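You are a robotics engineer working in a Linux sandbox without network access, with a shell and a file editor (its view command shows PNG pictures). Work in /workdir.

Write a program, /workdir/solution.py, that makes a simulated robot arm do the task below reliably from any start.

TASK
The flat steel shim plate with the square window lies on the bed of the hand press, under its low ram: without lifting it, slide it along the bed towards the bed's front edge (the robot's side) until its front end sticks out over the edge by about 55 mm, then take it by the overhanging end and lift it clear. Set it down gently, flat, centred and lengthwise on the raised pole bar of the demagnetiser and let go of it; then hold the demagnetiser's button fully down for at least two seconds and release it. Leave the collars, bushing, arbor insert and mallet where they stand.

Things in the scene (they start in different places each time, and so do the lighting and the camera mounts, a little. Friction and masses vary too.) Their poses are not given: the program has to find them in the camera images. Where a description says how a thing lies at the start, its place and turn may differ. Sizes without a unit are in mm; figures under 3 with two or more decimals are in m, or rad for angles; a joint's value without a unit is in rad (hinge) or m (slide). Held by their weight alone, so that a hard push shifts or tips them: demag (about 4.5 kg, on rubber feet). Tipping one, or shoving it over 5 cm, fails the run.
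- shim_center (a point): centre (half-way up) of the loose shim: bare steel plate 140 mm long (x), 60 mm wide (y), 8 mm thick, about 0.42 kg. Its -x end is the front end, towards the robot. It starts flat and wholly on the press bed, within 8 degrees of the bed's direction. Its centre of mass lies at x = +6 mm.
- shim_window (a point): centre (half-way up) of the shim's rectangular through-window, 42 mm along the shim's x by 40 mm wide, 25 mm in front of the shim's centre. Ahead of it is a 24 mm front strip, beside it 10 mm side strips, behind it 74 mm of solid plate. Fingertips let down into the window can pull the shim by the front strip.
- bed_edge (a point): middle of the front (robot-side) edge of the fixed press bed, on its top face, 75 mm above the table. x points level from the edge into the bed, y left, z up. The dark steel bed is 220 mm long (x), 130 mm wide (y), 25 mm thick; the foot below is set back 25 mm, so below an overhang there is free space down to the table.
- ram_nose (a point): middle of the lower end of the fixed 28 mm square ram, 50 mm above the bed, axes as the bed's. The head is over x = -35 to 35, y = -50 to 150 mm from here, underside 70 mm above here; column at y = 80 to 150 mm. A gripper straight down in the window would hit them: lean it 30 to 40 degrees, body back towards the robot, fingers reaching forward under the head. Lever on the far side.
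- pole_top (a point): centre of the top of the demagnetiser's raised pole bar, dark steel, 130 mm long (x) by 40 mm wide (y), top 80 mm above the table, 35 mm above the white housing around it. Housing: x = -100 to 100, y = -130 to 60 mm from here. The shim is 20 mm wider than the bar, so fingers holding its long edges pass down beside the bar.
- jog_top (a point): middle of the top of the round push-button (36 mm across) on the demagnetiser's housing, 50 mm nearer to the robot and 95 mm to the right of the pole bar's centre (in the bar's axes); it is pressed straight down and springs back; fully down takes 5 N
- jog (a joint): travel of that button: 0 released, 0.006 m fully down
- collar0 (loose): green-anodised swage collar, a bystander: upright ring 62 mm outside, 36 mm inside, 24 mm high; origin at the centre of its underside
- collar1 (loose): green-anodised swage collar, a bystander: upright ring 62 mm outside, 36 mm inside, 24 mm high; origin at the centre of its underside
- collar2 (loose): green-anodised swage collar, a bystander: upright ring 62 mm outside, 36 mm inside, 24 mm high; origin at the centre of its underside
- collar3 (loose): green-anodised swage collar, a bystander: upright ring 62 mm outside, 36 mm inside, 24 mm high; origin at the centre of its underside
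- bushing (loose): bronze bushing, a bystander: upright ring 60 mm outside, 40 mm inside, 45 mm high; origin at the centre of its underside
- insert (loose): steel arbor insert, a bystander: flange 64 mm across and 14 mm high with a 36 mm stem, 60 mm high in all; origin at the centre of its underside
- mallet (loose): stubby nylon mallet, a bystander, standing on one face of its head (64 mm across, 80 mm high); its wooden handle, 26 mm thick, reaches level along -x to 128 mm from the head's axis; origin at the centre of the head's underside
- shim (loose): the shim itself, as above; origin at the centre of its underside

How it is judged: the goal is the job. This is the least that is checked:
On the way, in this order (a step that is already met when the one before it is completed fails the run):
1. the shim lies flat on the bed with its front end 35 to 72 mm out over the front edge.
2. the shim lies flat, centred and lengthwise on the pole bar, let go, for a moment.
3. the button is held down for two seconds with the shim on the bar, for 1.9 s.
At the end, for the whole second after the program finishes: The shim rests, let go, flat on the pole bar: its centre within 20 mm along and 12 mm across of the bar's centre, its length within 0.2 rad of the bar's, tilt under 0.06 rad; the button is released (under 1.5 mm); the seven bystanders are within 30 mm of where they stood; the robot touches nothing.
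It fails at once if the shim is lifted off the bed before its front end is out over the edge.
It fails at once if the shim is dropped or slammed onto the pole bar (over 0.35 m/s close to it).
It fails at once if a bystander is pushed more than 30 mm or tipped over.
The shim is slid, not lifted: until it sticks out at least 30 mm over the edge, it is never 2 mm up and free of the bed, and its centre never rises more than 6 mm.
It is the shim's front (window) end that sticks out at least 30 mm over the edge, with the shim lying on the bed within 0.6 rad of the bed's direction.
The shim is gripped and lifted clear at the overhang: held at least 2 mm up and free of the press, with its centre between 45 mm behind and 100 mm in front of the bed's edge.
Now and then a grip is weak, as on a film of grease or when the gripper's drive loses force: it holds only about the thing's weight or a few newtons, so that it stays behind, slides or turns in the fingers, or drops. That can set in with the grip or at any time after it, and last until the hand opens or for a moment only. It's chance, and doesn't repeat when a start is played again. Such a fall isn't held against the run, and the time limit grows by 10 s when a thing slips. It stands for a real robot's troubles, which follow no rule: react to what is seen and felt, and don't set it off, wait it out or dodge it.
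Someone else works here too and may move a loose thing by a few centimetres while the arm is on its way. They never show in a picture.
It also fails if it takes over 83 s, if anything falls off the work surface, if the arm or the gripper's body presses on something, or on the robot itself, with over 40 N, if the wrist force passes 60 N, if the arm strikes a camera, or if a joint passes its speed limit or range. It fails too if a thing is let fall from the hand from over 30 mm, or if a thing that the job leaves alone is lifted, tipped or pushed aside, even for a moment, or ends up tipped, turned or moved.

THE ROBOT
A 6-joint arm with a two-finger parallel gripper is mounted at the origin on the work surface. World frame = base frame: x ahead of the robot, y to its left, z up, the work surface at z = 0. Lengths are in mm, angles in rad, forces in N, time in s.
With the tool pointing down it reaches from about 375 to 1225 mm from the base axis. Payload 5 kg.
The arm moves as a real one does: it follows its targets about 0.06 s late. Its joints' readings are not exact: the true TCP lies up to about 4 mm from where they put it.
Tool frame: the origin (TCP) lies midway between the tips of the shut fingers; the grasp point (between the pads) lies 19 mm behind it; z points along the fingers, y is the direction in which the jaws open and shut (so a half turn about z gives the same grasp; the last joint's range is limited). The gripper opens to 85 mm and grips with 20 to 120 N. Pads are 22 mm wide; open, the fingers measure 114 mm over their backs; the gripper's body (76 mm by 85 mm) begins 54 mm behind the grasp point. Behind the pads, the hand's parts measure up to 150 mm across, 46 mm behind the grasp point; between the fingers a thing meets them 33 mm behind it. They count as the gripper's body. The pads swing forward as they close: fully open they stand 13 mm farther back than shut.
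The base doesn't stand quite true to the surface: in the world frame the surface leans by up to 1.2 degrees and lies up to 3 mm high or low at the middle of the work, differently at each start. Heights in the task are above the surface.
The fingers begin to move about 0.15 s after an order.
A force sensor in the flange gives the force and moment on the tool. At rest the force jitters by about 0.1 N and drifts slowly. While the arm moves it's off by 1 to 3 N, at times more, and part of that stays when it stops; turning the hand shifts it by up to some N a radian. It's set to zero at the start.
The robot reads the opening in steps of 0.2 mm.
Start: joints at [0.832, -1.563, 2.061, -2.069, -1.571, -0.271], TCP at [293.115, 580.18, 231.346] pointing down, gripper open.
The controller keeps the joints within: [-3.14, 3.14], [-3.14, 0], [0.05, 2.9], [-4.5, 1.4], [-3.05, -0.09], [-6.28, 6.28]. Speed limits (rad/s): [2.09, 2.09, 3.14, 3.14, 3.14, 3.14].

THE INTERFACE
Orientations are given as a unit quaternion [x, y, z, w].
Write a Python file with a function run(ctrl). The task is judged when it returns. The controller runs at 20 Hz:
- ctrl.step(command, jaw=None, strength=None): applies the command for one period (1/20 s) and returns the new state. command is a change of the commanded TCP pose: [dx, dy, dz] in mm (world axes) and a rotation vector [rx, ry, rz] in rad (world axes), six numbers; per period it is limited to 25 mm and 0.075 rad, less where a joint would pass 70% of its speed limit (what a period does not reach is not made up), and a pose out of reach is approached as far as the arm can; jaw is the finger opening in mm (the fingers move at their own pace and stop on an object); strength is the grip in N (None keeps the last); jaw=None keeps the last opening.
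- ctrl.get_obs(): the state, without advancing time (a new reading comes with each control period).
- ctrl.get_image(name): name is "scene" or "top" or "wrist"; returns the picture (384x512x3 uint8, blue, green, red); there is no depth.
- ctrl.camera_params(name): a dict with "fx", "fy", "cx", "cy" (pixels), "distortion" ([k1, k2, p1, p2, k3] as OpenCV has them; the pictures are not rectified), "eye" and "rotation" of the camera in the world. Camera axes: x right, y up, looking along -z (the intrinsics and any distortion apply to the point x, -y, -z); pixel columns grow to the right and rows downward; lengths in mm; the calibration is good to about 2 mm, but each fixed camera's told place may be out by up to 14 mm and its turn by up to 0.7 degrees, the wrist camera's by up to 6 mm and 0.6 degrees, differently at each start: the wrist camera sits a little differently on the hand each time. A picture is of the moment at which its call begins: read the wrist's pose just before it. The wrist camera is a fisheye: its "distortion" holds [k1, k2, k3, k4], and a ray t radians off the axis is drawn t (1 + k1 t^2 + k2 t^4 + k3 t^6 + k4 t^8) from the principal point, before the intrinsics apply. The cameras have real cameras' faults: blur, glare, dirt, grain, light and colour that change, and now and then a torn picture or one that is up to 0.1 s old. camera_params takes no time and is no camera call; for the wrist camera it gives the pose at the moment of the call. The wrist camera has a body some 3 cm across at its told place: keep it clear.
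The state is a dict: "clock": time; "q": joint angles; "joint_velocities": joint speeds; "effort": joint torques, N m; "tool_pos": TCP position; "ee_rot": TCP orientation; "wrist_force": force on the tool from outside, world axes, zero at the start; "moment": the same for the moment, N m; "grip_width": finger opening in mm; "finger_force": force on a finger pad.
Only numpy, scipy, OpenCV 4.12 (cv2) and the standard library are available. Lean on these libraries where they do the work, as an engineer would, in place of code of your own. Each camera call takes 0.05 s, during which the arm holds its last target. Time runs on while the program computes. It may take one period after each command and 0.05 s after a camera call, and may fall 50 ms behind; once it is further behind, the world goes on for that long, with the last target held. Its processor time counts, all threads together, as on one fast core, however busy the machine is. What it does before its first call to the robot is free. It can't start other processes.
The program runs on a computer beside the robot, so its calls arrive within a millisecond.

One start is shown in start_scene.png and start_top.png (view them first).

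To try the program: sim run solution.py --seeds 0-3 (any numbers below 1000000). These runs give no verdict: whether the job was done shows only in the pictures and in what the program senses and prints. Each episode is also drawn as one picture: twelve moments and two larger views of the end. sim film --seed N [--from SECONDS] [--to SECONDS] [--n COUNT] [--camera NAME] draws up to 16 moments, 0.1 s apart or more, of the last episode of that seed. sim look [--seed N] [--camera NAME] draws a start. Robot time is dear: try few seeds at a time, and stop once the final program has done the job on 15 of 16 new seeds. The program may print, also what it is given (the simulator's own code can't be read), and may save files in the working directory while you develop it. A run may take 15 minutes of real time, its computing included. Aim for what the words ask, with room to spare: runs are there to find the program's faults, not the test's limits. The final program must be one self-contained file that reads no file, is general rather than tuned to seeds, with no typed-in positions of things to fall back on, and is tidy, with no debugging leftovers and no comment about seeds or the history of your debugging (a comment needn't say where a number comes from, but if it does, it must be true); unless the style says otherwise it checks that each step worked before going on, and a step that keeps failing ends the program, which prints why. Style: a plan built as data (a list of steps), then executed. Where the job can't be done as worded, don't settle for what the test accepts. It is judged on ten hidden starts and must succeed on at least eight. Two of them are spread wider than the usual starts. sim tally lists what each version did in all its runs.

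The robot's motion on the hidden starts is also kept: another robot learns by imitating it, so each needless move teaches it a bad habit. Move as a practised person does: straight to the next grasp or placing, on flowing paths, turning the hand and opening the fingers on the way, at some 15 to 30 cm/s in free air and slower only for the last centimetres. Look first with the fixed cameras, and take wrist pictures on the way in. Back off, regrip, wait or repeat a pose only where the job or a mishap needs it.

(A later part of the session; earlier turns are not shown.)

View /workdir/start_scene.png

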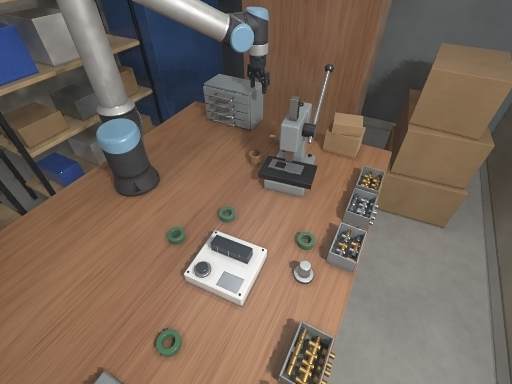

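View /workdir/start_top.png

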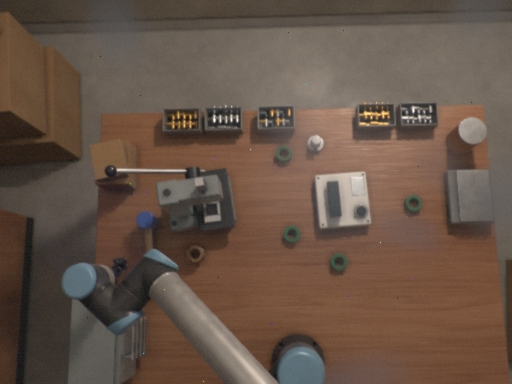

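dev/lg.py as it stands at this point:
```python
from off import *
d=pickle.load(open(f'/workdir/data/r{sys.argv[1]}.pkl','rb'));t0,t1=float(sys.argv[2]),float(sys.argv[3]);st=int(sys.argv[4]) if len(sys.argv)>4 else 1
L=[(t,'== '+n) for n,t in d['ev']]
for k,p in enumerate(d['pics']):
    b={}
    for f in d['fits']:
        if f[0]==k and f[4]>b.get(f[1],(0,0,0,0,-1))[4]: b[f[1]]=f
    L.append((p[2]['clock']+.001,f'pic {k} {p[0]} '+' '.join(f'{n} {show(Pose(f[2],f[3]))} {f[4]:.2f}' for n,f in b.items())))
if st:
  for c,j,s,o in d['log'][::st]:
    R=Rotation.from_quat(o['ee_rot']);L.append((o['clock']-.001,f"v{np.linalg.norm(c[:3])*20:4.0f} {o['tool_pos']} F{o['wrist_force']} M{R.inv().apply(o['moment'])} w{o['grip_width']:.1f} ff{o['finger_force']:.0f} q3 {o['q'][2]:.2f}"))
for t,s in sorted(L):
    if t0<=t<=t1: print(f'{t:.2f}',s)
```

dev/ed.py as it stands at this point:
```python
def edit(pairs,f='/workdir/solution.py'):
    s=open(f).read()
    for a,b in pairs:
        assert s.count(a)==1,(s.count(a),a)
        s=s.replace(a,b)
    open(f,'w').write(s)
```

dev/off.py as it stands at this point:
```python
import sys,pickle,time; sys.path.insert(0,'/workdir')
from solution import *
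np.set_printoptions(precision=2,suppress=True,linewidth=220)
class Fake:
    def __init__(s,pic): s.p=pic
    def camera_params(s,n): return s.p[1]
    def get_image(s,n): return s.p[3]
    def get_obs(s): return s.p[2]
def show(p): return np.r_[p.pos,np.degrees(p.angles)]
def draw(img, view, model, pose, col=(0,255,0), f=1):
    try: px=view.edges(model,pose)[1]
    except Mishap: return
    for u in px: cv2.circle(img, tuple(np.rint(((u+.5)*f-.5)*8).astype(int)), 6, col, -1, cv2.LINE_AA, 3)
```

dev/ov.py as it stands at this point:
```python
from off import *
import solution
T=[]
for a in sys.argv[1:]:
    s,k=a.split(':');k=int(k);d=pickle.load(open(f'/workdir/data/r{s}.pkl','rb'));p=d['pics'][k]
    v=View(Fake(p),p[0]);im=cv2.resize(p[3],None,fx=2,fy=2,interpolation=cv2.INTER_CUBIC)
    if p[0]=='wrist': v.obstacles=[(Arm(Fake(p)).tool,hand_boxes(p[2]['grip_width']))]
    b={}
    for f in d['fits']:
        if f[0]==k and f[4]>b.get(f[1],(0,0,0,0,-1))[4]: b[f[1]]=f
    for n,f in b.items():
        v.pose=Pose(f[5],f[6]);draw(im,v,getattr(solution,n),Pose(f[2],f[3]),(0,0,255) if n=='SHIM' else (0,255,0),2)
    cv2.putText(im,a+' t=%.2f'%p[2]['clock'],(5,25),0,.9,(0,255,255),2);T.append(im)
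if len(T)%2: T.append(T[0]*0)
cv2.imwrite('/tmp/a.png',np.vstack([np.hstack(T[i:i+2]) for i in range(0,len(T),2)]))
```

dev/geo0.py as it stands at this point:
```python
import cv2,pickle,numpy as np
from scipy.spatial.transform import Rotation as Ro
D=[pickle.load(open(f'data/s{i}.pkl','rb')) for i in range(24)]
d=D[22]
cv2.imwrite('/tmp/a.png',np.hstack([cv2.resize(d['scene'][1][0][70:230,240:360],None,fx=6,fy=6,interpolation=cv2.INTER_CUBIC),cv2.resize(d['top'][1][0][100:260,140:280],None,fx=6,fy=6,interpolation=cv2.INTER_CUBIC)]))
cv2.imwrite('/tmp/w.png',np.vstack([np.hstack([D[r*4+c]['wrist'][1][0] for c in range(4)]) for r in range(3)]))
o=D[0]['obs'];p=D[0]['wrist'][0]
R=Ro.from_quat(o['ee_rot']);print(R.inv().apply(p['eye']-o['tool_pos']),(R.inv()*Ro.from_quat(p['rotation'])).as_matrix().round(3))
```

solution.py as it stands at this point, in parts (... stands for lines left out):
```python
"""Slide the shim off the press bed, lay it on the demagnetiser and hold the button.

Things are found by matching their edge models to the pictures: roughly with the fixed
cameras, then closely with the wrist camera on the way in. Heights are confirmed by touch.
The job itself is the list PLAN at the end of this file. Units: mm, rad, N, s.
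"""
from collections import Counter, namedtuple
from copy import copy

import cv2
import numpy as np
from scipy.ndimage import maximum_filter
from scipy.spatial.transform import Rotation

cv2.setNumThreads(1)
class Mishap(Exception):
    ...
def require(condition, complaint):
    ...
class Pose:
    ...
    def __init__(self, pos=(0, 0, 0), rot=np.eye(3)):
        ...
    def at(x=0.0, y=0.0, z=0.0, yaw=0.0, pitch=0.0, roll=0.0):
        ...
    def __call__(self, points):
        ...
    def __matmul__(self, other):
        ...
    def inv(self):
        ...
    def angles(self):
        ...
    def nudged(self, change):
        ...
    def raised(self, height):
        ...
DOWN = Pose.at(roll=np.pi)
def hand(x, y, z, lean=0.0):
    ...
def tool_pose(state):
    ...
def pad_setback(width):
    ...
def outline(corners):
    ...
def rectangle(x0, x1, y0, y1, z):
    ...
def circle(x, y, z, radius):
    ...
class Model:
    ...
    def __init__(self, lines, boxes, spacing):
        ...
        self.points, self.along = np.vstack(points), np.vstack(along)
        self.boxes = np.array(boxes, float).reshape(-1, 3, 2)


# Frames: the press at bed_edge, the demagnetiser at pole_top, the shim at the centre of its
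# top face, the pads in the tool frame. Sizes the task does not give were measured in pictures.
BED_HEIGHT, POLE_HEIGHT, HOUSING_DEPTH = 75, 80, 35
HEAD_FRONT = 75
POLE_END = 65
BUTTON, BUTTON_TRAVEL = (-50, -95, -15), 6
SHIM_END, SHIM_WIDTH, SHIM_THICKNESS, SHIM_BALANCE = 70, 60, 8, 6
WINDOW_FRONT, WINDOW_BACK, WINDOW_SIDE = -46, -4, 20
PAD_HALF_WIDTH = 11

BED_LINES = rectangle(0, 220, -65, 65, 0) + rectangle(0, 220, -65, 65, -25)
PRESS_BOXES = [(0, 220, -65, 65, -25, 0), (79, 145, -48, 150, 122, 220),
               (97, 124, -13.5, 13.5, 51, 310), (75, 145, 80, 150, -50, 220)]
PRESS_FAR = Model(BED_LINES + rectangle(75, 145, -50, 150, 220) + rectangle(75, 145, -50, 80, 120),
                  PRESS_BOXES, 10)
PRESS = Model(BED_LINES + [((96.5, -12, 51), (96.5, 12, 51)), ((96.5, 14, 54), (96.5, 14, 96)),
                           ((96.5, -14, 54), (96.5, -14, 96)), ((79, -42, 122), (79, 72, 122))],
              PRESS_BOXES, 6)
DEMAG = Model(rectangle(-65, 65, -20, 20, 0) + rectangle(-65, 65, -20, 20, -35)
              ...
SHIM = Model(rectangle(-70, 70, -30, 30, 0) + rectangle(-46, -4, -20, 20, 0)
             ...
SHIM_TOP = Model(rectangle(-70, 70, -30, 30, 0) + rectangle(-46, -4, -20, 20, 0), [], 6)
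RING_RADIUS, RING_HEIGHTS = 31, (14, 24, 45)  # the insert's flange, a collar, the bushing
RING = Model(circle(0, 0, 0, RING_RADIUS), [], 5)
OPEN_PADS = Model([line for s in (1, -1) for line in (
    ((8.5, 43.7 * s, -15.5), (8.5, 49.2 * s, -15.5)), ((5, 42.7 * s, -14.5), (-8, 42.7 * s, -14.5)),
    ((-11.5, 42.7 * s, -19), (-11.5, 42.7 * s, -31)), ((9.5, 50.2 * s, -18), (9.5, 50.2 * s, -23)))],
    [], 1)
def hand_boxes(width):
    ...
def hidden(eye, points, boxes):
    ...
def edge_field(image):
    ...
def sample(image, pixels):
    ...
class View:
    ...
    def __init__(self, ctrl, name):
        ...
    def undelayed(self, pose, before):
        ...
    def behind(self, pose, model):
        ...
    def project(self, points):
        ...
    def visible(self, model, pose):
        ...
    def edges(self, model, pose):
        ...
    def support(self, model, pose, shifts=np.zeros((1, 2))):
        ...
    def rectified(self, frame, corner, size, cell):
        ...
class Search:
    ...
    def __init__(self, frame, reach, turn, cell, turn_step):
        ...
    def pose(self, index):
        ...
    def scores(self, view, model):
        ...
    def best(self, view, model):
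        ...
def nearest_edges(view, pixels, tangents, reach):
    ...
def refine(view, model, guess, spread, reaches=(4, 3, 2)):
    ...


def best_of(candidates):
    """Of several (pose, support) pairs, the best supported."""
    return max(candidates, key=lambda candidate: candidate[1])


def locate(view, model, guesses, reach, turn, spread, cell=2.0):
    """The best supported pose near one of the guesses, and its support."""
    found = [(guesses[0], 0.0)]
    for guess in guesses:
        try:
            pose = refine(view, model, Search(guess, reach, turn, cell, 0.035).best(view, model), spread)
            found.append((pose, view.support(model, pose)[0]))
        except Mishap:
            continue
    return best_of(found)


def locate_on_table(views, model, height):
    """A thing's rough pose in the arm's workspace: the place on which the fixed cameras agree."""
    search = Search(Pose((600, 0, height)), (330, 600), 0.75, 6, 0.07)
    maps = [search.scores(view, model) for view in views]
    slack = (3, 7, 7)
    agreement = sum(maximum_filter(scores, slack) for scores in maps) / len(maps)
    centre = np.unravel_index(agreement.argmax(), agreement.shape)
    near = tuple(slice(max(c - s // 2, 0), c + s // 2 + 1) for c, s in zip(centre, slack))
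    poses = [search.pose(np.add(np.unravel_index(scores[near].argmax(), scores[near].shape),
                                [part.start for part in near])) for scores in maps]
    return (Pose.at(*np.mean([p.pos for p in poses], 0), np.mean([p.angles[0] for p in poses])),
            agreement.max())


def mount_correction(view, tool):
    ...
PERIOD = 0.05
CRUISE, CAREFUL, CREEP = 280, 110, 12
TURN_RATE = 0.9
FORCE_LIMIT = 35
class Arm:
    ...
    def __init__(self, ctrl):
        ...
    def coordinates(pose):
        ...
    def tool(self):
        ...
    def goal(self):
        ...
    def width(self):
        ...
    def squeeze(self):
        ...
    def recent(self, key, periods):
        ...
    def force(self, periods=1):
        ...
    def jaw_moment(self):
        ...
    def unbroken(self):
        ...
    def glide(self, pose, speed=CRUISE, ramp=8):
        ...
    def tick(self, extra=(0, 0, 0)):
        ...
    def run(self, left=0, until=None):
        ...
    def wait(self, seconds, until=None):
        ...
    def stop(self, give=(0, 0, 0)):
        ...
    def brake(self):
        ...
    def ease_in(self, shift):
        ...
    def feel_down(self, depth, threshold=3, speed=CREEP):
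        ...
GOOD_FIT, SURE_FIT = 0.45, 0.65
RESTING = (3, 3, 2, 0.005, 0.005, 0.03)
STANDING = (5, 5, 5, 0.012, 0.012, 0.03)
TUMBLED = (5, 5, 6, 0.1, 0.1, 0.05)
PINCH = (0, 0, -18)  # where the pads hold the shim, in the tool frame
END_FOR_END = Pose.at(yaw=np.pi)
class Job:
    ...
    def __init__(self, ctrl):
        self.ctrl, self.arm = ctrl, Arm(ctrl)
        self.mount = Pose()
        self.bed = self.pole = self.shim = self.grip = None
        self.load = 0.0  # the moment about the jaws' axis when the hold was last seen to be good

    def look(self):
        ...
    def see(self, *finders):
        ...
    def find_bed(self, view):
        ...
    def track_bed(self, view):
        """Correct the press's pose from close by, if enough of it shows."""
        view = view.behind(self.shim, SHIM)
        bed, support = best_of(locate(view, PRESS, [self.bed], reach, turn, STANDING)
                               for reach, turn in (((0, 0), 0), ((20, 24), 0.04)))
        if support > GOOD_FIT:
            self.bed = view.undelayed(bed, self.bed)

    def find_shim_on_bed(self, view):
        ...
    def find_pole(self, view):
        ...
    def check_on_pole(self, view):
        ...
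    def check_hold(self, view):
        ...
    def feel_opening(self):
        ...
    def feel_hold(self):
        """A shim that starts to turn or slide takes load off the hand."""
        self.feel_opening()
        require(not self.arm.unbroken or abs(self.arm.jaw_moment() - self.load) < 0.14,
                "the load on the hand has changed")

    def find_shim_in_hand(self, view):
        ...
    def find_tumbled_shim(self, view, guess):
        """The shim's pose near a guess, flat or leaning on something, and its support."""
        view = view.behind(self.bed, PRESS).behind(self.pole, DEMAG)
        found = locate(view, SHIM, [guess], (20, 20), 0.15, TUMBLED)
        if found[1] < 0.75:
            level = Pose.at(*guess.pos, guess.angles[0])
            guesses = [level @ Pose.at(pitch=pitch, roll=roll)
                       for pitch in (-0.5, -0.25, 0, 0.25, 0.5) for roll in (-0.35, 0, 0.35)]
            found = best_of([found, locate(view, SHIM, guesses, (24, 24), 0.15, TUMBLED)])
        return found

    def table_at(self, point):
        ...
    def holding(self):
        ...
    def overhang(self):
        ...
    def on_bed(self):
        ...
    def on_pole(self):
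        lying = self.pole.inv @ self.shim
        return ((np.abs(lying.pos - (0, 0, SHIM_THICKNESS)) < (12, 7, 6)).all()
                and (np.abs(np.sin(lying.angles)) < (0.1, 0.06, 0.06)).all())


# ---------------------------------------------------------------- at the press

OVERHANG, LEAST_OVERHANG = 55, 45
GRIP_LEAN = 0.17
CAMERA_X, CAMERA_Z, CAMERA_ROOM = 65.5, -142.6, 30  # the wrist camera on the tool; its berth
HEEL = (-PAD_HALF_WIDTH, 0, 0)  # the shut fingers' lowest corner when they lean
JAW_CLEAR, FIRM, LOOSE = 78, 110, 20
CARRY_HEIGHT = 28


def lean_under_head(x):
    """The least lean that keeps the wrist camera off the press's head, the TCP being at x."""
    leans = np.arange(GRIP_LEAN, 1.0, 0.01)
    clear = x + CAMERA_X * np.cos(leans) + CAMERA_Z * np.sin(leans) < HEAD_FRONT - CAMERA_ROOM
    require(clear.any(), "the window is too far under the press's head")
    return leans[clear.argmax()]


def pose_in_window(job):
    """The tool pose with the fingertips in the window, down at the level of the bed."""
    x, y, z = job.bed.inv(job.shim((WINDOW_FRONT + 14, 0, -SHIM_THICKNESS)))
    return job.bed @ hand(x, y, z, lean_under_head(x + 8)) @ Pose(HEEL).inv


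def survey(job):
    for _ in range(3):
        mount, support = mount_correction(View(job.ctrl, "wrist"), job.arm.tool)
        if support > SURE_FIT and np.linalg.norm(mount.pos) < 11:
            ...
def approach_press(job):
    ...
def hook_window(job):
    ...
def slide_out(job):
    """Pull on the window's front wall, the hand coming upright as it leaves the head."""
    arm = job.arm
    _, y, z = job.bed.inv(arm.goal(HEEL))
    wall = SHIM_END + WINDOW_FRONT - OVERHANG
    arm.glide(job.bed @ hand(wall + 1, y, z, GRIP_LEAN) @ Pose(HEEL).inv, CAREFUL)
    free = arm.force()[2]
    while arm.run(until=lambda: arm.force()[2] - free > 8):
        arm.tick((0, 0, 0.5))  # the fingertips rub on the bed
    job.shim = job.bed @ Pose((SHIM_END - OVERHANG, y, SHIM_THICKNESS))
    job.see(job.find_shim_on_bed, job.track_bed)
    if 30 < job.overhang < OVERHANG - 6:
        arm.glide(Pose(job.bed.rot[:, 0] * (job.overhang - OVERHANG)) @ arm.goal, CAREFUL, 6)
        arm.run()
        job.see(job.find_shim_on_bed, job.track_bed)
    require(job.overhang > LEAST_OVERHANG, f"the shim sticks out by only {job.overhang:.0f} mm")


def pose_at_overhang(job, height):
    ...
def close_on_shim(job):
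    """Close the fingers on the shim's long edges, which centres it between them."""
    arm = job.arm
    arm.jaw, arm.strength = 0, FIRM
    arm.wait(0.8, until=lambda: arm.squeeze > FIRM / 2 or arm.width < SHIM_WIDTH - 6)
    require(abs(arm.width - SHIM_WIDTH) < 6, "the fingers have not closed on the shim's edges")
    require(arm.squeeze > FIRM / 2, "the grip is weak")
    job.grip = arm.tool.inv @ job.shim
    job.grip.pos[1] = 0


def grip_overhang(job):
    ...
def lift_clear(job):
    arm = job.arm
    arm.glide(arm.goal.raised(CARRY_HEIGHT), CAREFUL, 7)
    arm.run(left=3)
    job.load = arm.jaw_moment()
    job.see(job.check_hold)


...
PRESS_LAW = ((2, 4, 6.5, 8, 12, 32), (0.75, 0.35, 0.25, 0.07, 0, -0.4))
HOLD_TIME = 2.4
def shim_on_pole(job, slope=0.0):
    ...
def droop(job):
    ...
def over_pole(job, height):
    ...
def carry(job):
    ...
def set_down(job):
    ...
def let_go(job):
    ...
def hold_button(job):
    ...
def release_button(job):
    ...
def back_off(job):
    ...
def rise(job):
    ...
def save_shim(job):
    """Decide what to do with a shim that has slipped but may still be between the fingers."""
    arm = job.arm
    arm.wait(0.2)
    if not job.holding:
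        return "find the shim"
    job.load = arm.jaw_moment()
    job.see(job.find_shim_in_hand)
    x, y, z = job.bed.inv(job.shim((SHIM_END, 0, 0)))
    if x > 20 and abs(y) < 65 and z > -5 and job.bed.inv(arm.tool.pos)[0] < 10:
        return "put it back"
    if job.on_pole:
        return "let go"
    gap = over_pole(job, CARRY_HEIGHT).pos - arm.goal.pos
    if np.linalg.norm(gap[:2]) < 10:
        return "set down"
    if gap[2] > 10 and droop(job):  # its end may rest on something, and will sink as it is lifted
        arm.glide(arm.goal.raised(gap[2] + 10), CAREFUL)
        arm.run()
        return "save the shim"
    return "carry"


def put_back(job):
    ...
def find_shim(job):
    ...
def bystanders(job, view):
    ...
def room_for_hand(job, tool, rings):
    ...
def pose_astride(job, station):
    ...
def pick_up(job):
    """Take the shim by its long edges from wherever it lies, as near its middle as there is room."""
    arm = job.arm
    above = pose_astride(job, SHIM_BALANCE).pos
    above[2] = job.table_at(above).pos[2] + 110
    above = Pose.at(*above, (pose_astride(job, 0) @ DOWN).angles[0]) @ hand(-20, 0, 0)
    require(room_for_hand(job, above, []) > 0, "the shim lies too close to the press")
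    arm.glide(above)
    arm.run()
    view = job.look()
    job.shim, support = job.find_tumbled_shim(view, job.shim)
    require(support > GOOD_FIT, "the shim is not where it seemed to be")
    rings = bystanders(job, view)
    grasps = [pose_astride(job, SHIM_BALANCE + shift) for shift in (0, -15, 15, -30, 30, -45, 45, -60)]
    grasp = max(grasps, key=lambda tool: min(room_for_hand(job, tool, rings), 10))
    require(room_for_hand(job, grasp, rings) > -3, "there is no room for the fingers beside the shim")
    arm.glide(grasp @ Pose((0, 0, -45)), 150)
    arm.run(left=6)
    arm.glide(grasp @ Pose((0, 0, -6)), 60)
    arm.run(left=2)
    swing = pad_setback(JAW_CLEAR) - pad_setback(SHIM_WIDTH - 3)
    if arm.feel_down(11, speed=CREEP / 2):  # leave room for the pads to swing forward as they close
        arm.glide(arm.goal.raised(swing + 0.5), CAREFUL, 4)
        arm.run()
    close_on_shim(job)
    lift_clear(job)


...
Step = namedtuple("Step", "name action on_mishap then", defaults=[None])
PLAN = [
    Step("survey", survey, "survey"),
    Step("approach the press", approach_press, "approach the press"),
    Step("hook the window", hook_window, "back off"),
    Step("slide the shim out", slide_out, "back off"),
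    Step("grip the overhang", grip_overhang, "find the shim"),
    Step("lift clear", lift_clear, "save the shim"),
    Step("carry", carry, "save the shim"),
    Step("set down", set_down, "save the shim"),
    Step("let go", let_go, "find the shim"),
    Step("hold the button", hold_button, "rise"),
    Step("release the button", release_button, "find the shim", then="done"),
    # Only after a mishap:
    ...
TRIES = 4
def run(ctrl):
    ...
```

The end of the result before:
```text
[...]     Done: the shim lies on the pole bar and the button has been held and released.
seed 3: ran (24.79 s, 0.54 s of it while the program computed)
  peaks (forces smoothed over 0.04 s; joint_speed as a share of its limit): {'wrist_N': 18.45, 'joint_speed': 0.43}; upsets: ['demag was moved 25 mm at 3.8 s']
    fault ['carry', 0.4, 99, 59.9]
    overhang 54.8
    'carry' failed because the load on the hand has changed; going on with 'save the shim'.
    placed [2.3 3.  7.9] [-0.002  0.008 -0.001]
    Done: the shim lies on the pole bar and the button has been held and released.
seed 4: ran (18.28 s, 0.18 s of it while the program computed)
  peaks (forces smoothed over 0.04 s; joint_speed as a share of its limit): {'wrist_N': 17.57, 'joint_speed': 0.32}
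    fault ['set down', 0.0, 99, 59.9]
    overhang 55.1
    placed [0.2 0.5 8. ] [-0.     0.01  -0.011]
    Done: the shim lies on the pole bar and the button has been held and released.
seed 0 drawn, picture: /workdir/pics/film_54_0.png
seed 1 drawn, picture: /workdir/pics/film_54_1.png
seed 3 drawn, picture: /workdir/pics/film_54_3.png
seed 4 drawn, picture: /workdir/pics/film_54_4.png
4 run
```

```bash
cd /workdir; python3 dev/lg.py 0 7 40 0; python3 dev/lg.py 0 7.2 11 3 | cut -c1-110 | grep -v pic; python3 dev/lg.py 1 8 40 0; python3 dev/lg.py 1 8.1 18 4 | cut -c1-110| grep -v pic;  python3 dev/lg.py 3 8 40 0; sim film --seed 0 --from 7.2 --to 15 --n 16 --camera wrist
```

```text
7.33 == lift clear
7.78 pic 8 wrist SHIM [455.04 197.68 102.51  -7.58  -0.23   0.52] 0.48
7.83 == carry
8.38 == save the shim
8.58 == find the shim
9.13 pic 9 wrist SHIM [454.33 198.27  86.1   -8.39   0.98   2.3 ] 0.90
9.28 == grip the overhang
9.93 pic 10 wrist SHIM [453.97 197.57  86.17  -8.25   0.76   1.16] 0.91
10.82 == lift clear
11.28 pic 11 wrist SHIM [454.24 197.24 107.03  -8.46   1.54   0.95] 0.90
11.32 == carry
13.23 pic 12 wrist DEMAG [ 485.26 -275.93   78.23  -12.12    0.36    0.56] 0.78
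13.83 pic 13 wrist SHIM [ 485.83 -276.2   105.97  -12.25    1.26    0.46] 0.81 DEMAG [ 485.12 -277.12   79.02  -11.73    0.43    1.29] 0.76
13.88 == set down
14.68 == let go
15.38 pic 14 wrist SHIM [ 485.6  -276.89   86.15  -11.86    0.64    1.28] 0.74 DEMAG [ 485.17 -276.8    78.82  -11.72    0.24    1.35] 0.75
15.43 == hold the button
19.82 == release the button
20.48 pic 15 wrist SHIM [ 486.73 -277.54   88.15  -12.08    0.44    0.98] 0.72 DEMAG [ 488.9  -278.45   72.65  -11.74    0.18    1.48] 0.62
20.58 pic 16 wrist SHIM [ 482.71 -275.06   85.56  -12.26    0.28    2.1 ] 0.60 DEMAG [ 488.51 -278.55   73.62  -11.81    0.11    1.59] 0.60
7.28 v   0 [419.71 202.36  64.12] F[ 6.2  -5.83  1.63] M[-0.2  -0.07  0.08] w65.4 ff0 q3 2.62
7.33 == lift clear
7.43 v  15 [420.16 202.38  64.8 ] F[ 7.46 -6.2   5.03] M[-0.19  0.49  0.07] w57.3 ff116 q3 2.62
7.58 v  78 [419.2  202.31  69.43] F[ 6.64 -6.07 -4.29] M[-0.23 -0.49  0.07] w57.3 ff118 q3 2.61
7.73 v  78 [419.69 202.35  82.43] F[ 5.88 -5.44  1.24] M[-0.2  -0.07  0.08] w61.1 ff0 q3 2.60
7.83 == carry
7.93 v  24 [419.82 202.05  91.21] F[ 6.36 -5.29  1.07] M[-0.15 -0.08  0.08] w61.1 ff0 q3 2.59
8.08 v 134 [420.23 194.36  92.38] F[ 6.27 -4.16  1.23] M[-0.03 -0.11  0.06] w61.1 ff0 q3 2.60
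8.23 v 125 [421.53 169.06  92.61] F[ 6.04 -8.01  1.89] M[-0.49 -0.02  0.07] w40.3 ff0 q3 2.61
8.38 v   0 [422.1  159.47  92.77] F[ 5.75 -6.1   1.23] M[-0.23 -0.08  0.08] w17.6 ff0 q3 2.62
8.38 == save the shim
8.53 v   0 [422.05 159.67  92.74] F[ 5.91 -5.87  1.4 ] M[-0.2  -0.08  0.08] w0.0 ff0 q3 2.62
8.58 == find the shim
8.68 v  17 [421.94 159.77  92.99] F[ 5.82 -6.26  0.58] M[-0.21 -0.1   0.08] w0.0 ff0 q3 2.62
8.83 v 102 [421.6  160.15  99.54] F[ 5.7  -6.26 -0.48] M[-0.21 -0.11  0.07] w13.3 ff0 q3 2.61
8.98 v  74 [421.37 161.18 115.16] F[ 5.54 -6.66  2.56] M[-0.17 -0.09  0.08] w35.8 ff0 q3 2.60
9.13 v   4 [421.3  161.69 122.32] F[ 5.87 -6.23  1.49] M[-0.17 -0.11  0.07] w58.1 ff0 q3 2.59
9.28 == grip the overhang
9.42 v  39 [421.12 162.69 121.71] F[ 5.83 -6.79  1.73] M[-0.24 -0.11  0.07] w78.0 ff0 q3 2.59
9.57 v 122 [421.05 171.45 116.44] F[ 6.22 -7.01  1.58] M[-0.25 -0.09  0.06] w78.0 ff0 q3 2.59
9.72 v 122 [420.65 187.84 106.25] F[ 5.77 -6.34  0.34] M[-0.19 -0.08  0.08] w78.0 ff0 q3 2.59
9.87 v  39 [420.25 200.13  98.51] F[ 5.72 -5.71  0.9 ] M[-0.17 -0.09  0.08] w78.0 ff0 q3 2.59
10.07 v  13 [420.29 202.87  96.69] F[ 5.56 -6.69  1.98] M[-0.26 -0.06  0.09] w78.0 ff0 q3 2.59
10.22 v  76 [420.42 202.91  91.99] F[ 5.33 -5.97  2.35] M[-0.25 -0.04  0.09] w78.0 ff0 q3 2.59
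10.37 v  94 [420.15 202.93  78.62] F[ 6.05 -6.36  1.16] M[-0.21 -0.09  0.08] w78.0 ff0 q3 2.61
10.52 v  30 [419.7  202.93  67.2 ] F[ 5.76 -6.37  0.82] M[-0.21 -0.11  0.08] w78.0 ff0 q3 2.61
10.67 v   0 [419.72 202.96  64.75] F[ 5.97 -6.23  1.67] M[-0.21 -0.08  0.07] w78.0 ff0 q3 2.62
10.82 v   0 [419.87 202.96  64.9 ] F[ 3.75 -5.7   7.97] M[-0.08 -0.13  0.11] w58.3 ff70 q3 2.62
10.82 == lift clear
10.97 v  35 [420.05 202.97  66.14] F[ 6.25 -6.7  -2.52] M[-0.19 -0.29  0.08] w57.3 ff117 q3 2.62
8.55 == save the shim
8.75 == find the shim
9.30 pic 9 wrist SHIM [439.49  82.9    8.41  -3.03   1.62   0.23] 0.94
9.64 == pick it up
10.24 pic 10 wrist SHIM [439.6   82.95   7.71  -2.99   1.98   0.01] 0.89
13.69 pic 11 wrist SHIM [439.46  83.32  29.55  -3.33   2.37   0.01] 0.85
13.74 == carry
15.59 pic 12 wrist DEMAG [ 442.25 -163.4    81.39    0.39    0.47   -0.29] 0.86
16.29 pic 13 wrist SHIM [ 443.05 -162.92  111.98    0.04   -0.36   -0.13] 0.84 DEMAG [ 442.8  -163.92   81.34    0.53    0.61   -0.1 ] 0.83
16.34 == set down
17.19 == let go
17.89 pic 14 wrist SHIM [ 443.56 -163.23   89.74    0.64    0.71   -0.35] 0.63 DEMAG [ 442.92 -164.12   81.69    0.49    0.77    0.23] 0.81
17.94 == hold the button
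22.44 == release the button
23.09 pic 15 wrist SHIM [ 444.57 -163.94   91.7     0.27    0.68   -0.  ] 0.77 DEMAG [ 443.99 -164.42   82.96    0.62    0.85    0.29] 0.72
8.15 v 270 [416.3  166.31  91.78] F[-4.66 -1.28 -4.47] M[-0.03 -0.7   0.01] w57.3 ff118 q3 2.62
8.35 v 269 [414.66 112.51  92.83] F[-6.33 -0.28 -0.46] M[-0.03 -0.34  0.03] w60.4 ff0 q3 2.65
8.55 v   0 [414.39  89.84  93.65] F[-5.24 -0.22 -0.1 ] M[-0.04 -0.32  0.03] w47.4 ff0 q3 2.66
8.55 == save the shim
8.75 v   0 [414.29  90.19  93.57] F[-5.21 -0.31 -0.18] M[-0.01 -0.32  0.02] w17.3 ff0 q3 2.66
8.75 == find the shim
8.95 v  64 [413.89  90.36  96.38] F[-5.49 -0.42 -1.79] M[-0.01 -0.35  0.02] w6.1 ff0 q3 2.66
9.15 v  64 [412.54  90.96 112.92] F[-5.06 -0.53  0.66] M[ 0.01 -0.34  0.04] w35.8 ff0 q3 2.65
9.69 v   2 [411.95  91.18 119.07] F[-5.23 -0.05 -0.79] M[ 0.01 -0.37  0.02] w78.0 ff0 q3 2.64
9.89 v  53 [414.15  89.84 116.87] F[-6.35 -0.46 -0.26] M[ 0.05 -0.44  0.04] w78.0 ff0 q3 2.62
10.09 v  37 [422.61  85.15 110.45] F[-3.85 -0.13 -0.11] M[-0.01  0.05  0.03] w78.0 ff0 q3 2.56
10.34 v   4 [425.13  83.7  108.17] F[-5.2  -0.07  0.01] M[ 0.01 -0.03  0.03] w78.0 ff0 q3 2.54
10.54 v 101 [427.05  83.63 101.89] F[-6.06 -0.5   0.5 ] M[ 0.02 -0.05  0.03] w78.0 ff0 q3 2.54
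10.74 v 141 [433.86  83.26  77.91] F[-5.12 -0.06  0.17] M[-0.    0.02  0.03] w78.0 ff0 q3 2.55
10.94 v 126 [441.52  82.85  50.96] F[-5.14  0.64  1.02] M[0.01 0.04 0.03] w78.0 ff0 q3 2.56
11.14 v  59 [446.02  82.59  31.9 ] F[-4.89 -0.19 -0.37] M[0.01 0.09 0.03] w78.0 ff0 q3 2.56
11.34 v  60 [446.05  82.59  20.25] F[-5.43  0.51  0.39] M[0.01 0.06 0.02] w78.0 ff0 q3 2.57
11.54 v  60 [445.62  82.63   8.27] F[-5.85 -0.3   0.56] M[0.   0.05 0.03] w78.0 ff0 q3 2.58
11.74 v  30 [445.17  82.66  -2.39] F[-4.76 -0.42  0.04] M[0.01 0.05 0.02] w78.0 ff0 q3 2.58
11.94 v   6 [445.09  82.67  -5.59] F[-5.29 -0.64  0.38] M[0.01 0.05 0.04] w78.0 ff0 q3 2.59
12.14 v   6 [445.15  82.66  -6.71] F[-5.45 -0.37  0.23] M[-0.    0.05  0.04] w78.0 ff0 q3 2.59
12.34 v   6 [445.15  82.66  -7.9 ] F[-5.12 -0.67  0.32] M[0.01 0.06 0.04] w78.0 ff0 q3 2.59
12.54 v   6 [445.15  82.66  -9.09] F[-5.54 -0.27  0.65] M[0.   0.05 0.03] w78.0 ff0 q3 2.59
12.74 v   9 [445.17  82.69  -9.56] F[-7.91 -0.76  4.82] M[ 0.03 -0.59 -0.06] w78.0 ff2 q3 2.59
12.94 v   9 [445.23  82.67  -3.99] F[-4.77 -0.    0.66] M[0.01 0.05 0.03] w78.0 ff0 q3 2.59
13.14 v   0 [445.22  82.66  -3.28] F[-5.08 -0.35  0.25] M[0.01 0.05 0.03] w72.3 ff0 q3 2.59
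13.34 v  15 [446.41  82.47  -2.25] F[-1.15  0.67  7.91] M[0.29 0.92 0.02] w56.2 ff115 q3 2.58
13.54 v  90 [444.71  82.75   5.89] F[-5.51 -0.12 -4.92] M[0.01 0.05 0.02] w56.1 ff117 q3 2.58
13.74 == carry
13.79 v  39 [445.13  82.7   22.41] F[-4.86  0.08 -5.81] M[0.01 0.05 0.02] w56.1 ff117 q3 2.57
13.99 v 101 [444.68  82.75  31.09] F[-4.63 -0.36 -5.55] M[0.01 0.04 0.03] w56.1 ff117 q3 2.56
14.19 v 141 [444.81  82.74  56.01] F[-4.14 -0.72 -2.87] M[0.02 0.06 0.03] w56.1 ff117 q3 2.54
14.39 v 137 [444.9   82.73  84.29] F[-5.44 -0.43 -3.88] M[0.01 0.05 0.03] w56.1 ff117 q3 2.52
14.59 v  40 [445.15  82.65 106.  ] F[-5.02  0.36 -3.47] M[0.04 0.07 0.03] w56.1 ff117 q3 2.49
14.79 v 137 [445.    74.54 109.12] F[-4.61  1.26 -4.14] M[0.31 0.04 0.03] w56.1 ff117 q3 2.49
14.99 v 270 [445.3   34.71 108.98] F[-5.3   0.6  -3.41] M[0.12 0.04 0.03] w56.1 ff117 q3 2.51
15.19 v 274 [445.79 -19.95 109.  ] F[-5.78 -0.52 -5.57] M[0.01 0.02 0.03] w56.1 ff117 q3 2.51
15.39 v 256 [446.25 -74.47 108.99] F[-4.73 -0.83 -3.65] M[-0.06 -0.    0.03] w56.1 ff117 q3 2.51
15.59 v  88 [ 446.62 -114.75  109.05] F[-5.79 -1.97 -4.56] M[-0.3  -0.04  0.03] w56.1 ff117 q3 2.50
15.84 v  90 [ 446.77 -127.52  108.03] F[-5.58  0.47 -4.3 ] M[ 0.19 -0.06  0.03] w56.1 ff117 q3 2.49
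16.04 v 111 [ 447.69 -148.55  104.08] F[-5.4  -0.43 -4.97] M[-0.01 -0.01  0.03] w56.1 ff117 q3 2.48
16.24 v  20 [ 448.34 -162.75  101.05] F[-5.36 -0.36 -3.45] M[-0.12  0.01  0.02] w56.1 ff117 q3 2.48
16.34 == set down
16.49 v  53 [ 448.41 -163.16   95.41] F[-5.6  -0.06 -3.26] M[0.03 0.   0.02] w56.1 ff117 q3 2.48
16.69 v  35 [ 448.54 -163.48   85.21] F[-4.87 -0.73 -3.86] M[ 0.01 -0.    0.03] w56.1 ff117 q3 2.49
16.89 v  12 [ 448.64 -163.63   81.05] F[-4.76 -0.23 -3.93] M[0.02 0.   0.03] w56.1 ff117 q3 2.49
17.09 v  12 [ 448.71 -163.68   78.79] F[-5.34 -0.18 -1.96] M[ 0.15 -0.15  0.06] w56.1 ff117 q3 2.50
17.19 == let go
17.29 v   0 [ 448.89 -163.83   78.38] F[-4.36 -0.85  1.25] M[-0.06  0.03  0.03] w56.1 ff118 q3 2.50
17.49 v   5 [ 448.75 -163.71   78.29] F[-4.72 -0.25  0.31] M[0.02 0.01 0.02] w75.9 ff0 q3 2.50
17.69 v 112 [ 448.54 -163.56   86.17] F[-4.84  0.59 -1.57] M[ 0.01 -0.01  0.03] w78.0 ff0 q3 2.49
17.89 v  83 [ 448.86 -163.79  110.07] F[-4.55  0.24  1.21] M[0.01 0.01 0.02] w78.0 ff0 q3 2.47
17.94 == hold the button
8.78 == save the shim
8.98 pic 9 wrist SHIM [474.24 -15.    66.61   2.97  73.18   2.27] 0.63
10.78 == save the shim
10.98 pic 10 wrist SHIM [467.65 -14.84 192.94   4.77  79.27   4.01] 0.67
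11.13 == carry
12.53 pic 11 wrist DEMAG [ 493.62 -129.7    76.21    0.28    0.07    0.39] 0.89
13.08 pic 12 wrist SHIM [ 566.32 -129.63  173.35    3.45   80.36    3.2 ] 0.76 DEMAG [ 494.4  -129.65   75.72   -0.33    0.03    0.66] 0.88
13.24 == set down
17.54 == let go
18.19 pic 13 wrist SHIM [ 495.78 -129.5    90.87   -0.81    0.28    0.44] 0.67 DEMAG [ 494.14 -132.08   84.43   -0.04   -0.68    0.82] 0.85
18.24 == hold the button
22.79 == release the button
23.44 pic 14 wrist SHIM [ 496.67 -128.98   84.21   -0.09   -0.34    0.82] 0.85 DEMAG [ 494.44 -131.89   76.53    0.02   -0.78    0.88] 0.76
picture: /workdir/pics/part_3_0.png
```

```bash
cd /workdir; python3 dev/lg.py 1 12.6 13.45 | cut -c1-110; cd dev; python3 - <<'E'
from ed import edit
s=open('/workdir/solution.py').read()
def between(a,b): i=s.index(a); return s[i:s.index(b,i)]
edit([
(between("def locate(view","def locate_on_table"),'''def locate(view, model, guesses, reach, turn, spread, cell=2.0):
    """The best supported pose near one of the guesses, and its support."""
    starts = guesses[:1] + [Search(guess, reach, turn, cell, 0.035).best(view, model) for guess in guesses]
    found = [(guesses[0], 0.0)]
    for start in starts:
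        with suppress(Mishap):
            pose = refine(view, model, start, spread)
            found.append((pose, view.support(model, pose)[0]))
    return best_of(found)


'''),
("from copy import copy\n","from contextlib import suppress\nfrom copy import copy\n"),
(between("        bed, support = best_of(locate","        if support > GOOD_FIT"),"        bed, support = locate(view, PRESS, [self.bed], (20, 24), 0.04, STANDING)\n"),
("< (12, 7, 6)).all()","< (12, 7, 12)).all()"),
("< (0.1, 0.06, 0.06)).all()","< (0.1, 0.08, 0.08)).all()"),
('''"""A shim that starts to turn or slide takes load off the hand."""''','''"""The shim's weight makes a negative moment, which shrinks if it turns or slides."""'''),
("abs(self.arm.jaw_moment() - self.load) < 0.14","-0.25 < self.arm.jaw_moment() - self.load < 0.13"),
("self.load = 0.0  # the moment about the jaws' axis when the hold was last seen to be good","self.load = 0.0  # the moment about the jaws' axis that the hand should feel"),
('''    arm.jaw, arm.strength = 0, FIRM
''','''    arm.jaw, arm.strength, job.load = 0, FIRM, arm.jaw_moment()
'''),
('''    job.load = arm.jaw_moment()
    job.see(job.check_hold)
''','''    lever = arm.tool.rot @ (job.grip((SHIM_BALANCE, 0, 0)) - SENSOR) / 1000
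    expected = job.load + np.cross(lever, (0, 0, -SHIM_WEIGHT)) @ arm.tool.rot[:, 1]
    job.load = arm.jaw_moment()
    require(abs(job.load - expected) < 0.2, "the hand does not carry the shim's weight")
    job.see(job.check_hold)
'''),
("HEEL = (-PAD","SENSOR = (0, 0, -290)  # the point on the tool about which moments are read\nHEEL = (-PAD"),
("WINDOW_FRONT, WINDOW_BACK","SHIM_WEIGHT = 4.1\nWINDOW_FRONT, WINDOW_BACK"),
("HEAD_FRONT = 75","HEAD_FRONT, RAM_FRONT, RAM_NOSE = 75, 96, 50"),
(between("def lean_under_head","def pose_in_window"),'''def lean_under_head(x):
    """The least lean that keeps the wrist camera off the press's head and the finger links off
    its ram, the heel standing on the bed at x."""
    leans = np.arange(GRIP_LEAN, 1.05, 0.01)
    cos, sin = np.cos(leans), np.sin(leans)
    camera_gap = HEAD_FRONT - x - (PAD_HALF_WIDTH + CAMERA_X) * cos - CAMERA_Z * sin
    link_gap = (RAM_FRONT - x) * cos + RAM_NOSE * sin - PAD_HALF_WIDTH - LINK_HALF_WIDTH
    clear = (camera_gap > CAMERA_ROOM) & (link_gap > 4)
    require(clear.any(), "the window is too far under the press's head")
    return leans[clear.argmax()]


'''),
("lean_under_head(x + 8)","lean_under_head(x)"),
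("PAD_HALF_WIDTH = 11","PAD_HALF_WIDTH, LINK_HALF_WIDTH = 11, 19"),
("hand(wall + 1, y","hand(wall, y"),
("[guess], (20, 20), 0.15, TUMBLED)","[guess], (36, 36), 0.15, TUMBLED)"),
("arm.goal.raised(swing + 0.5)","arm.goal.raised(swing + 1.2)"),
])
E
cd ..; cat > dev/t6.py <<'E'
from off import *
T=[]
for s,k,c in ((1,10,None),(3,6,(0,-140)),(0,6,(60,-150)),(11,6,(-40,60)),(13,6,(40,-150)),(14,6,(60,-130))):
    d=pickle.load(open(f'/workdir/data/r{s}.pkl','rb'));j=Job(Fake(d['pics'][k]));v=j.look()
    f=[f for f in d['fits'] if f[1]=='PRESS'][-1];j.bed=Pose(f[2],f[3]);j.pole=j.bed.raised(5);v.pose=[Pose(f[5],f[6]) for f in d['fits'] if f[0]==k][0]
    j.shim=Pose((439,83,8)) if c is None else Pose(j.bed((*c,-67)))
    r=bystanders(j,v);print(r.round())
    im=d['pics'][k][3].copy();v.obstacles=[]
    for p in r:
        for u in v.project(RING.points+p): cv2.circle(im,tuple(int(a) for a in u),1,(0,0,255),-1)
    T.append(im)
cv2.imwrite('/tmp/a.png',np.vstack([np.hstack(T[:3]),np.hstack(T[3:])]))
for x in (60,70,80,90,95,100,105,110,115): 
    try: print(x,round(np.degrees(lean_under_head(x))),end='; ')
    except Mishap as e: print(x,e)
print()
for s in range(18):
    d=pickle.load(open(f'/workdir/data/r{s}.pkl','rb'));b={}
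    for f in d['fits']:
        if f[0]==4 and f[4]>b.get(f[1],(0,0,0,0,-1))[4]: b[f[1]]=f
    if 'PRESS' in b: print(show(Pose(*b['PRESS'][2:4]).inv@Pose(*b['SHIM'][2:4]))[[0,1,3]],end='')
E
python3 dev/t6.py
```

View /tmp/a.png

```text
12.64 v   6 [445.19  82.67  -9.65] F[-9.04  0.25 10.13] M[ 0.44 -0.96 -0.13] w78.0 ff5 q3 2.59
12.69 v   7 [445.25  82.69  -9.75] F[-13.73   0.3   19.82] M[ 0.63 -2.35 -0.31] w78.0 ff9 q3 2.59
12.74 v   9 [445.17  82.69  -9.56] F[-7.91 -0.76  4.82] M[ 0.03 -0.59 -0.06] w78.0 ff2 q3 2.59
12.79 v  32 [445.12  82.68  -9.03] F[-5.76 -0.01  0.17] M[0.01 0.04 0.03] w78.0 ff0 q3 2.59
12.84 v  46 [445.07  82.68  -7.61] F[-4.92  0.12 -0.24] M[-0.    0.04  0.03] w78.0 ff0 q3 2.59
12.89 v  32 [445.1   82.68  -5.59] F[-4.73 -0.29  0.03] M[0.01 0.04 0.04] w78.0 ff0 q3 2.59
12.94 v   9 [445.23  82.67  -3.99] F[-4.77 -0.    0.66] M[0.01 0.05 0.03] w78.0 ff0 q3 2.59
12.99 v   0 [445.31  82.65  -3.31] F[-4.73 -0.34  0.39] M[0.01 0.06 0.03] w78.0 ff0 q3 2.59
13.04 v   0 [445.32  82.65  -3.2 ] F[-5.13 -0.3   0.1 ] M[0.01 0.06 0.04] w78.0 ff0 q3 2.59
13.09 v   0 [445.25  82.66  -3.25] F[-4.9  -0.01 -0.32] M[0.01 0.04 0.03] w78.0 ff0 q3 2.59
13.14 v   0 [445.22  82.66  -3.28] F[-5.08 -0.35  0.25] M[0.01 0.05 0.03] w72.3 ff0 q3 2.59
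13.19 v   0 [445.2   82.66  -3.31] F[-5.17 -0.36 -0.42] M[0.   0.05 0.04] w65.4 ff0 q3 2.59
13.24 v   0 [445.33  82.62  -3.23] F[-25.41   6.82  71.54] M[ 1.31 -6.22  0.07] w58.3 ff58 q3 2.59
13.29 v   3 [446.5   82.44  -2.43] F[-10.31   1.48  26.84] M[ 0.43 -1.68  0.03] w56.4 ff111 q3 2.58
13.34 v  15 [446.41  82.47  -2.25] F[-1.15  0.67  7.91] M[0.29 0.92 0.02] w56.2 ff115 q3 2.58
13.39 v  35 [445.73  82.56  -1.88] F[-5.63  0.16 -5.5 ] M[ 0.   -0.    0.03] w56.1 ff117 q3 2.58
13.44 v  58 [444.96  82.7   -0.59] F[-6.11 -0.48 -5.7 ] M[ 0.02 -0.02  0.03] w56.1 ff117 q3 2.58
[[514.  11.  12.]
 [514.  14.  22.]
 [511.  17.  43.]
 [415.  80.  43.]]
[[438. -32.   9.]
 [441. -26.  19.]]
[[ 558.   40.   13.]
 [ 327. -107.   23.]
 [ 555.   43.   23.]
 [ 348.  -62.   44.]]
[[385. 254.   8.]
 [424. 296.   8.]
 [400. 368.   8.]
 [427. 374.   8.]
 [427. 299.  18.]
 [430. 371.  18.]
 [433. 359.  39.]
 [373. 470.  39.]]
[[653. -13.  13.]
 [458.  11.  13.]
 [647.  -1.  23.]
 [458.  20.  23.]
 [632.  26.  44.]
 [626.  44.  44.]]
[[494. -49.  10.]
 [494. -43.  20.]
 [680. -19.  20.]
 [488. -19.  41.]
 [662. -10.  41.]]
60 34; 70 37; 80 41; 90 45; 95 46; 100 48; 105 53; 110 57; 115 the window is too far under the press's head

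[125.39  10.22   3.59][105.38  -1.46  -1.52][115.21   5.81  -7.17][100.03  -1.    -5.08][115.35  -2.78  -5.03][99.33 -2.64 -6.77][126.44   3.16  -2.7 ][109.59  10.17   5.  ][124.89  -2.39  -1.85][117.69  10.06   6.12][112.29  -8.51   5.53][102.12  10.48  -5.77][107.09  -7.41  -6.98][99.22 11.16 -7.82][116.44   0.33   3.34][113.46  -9.28  -2.52][116.43 -10.99   5.44][104.37  -2.54   1.74]
```

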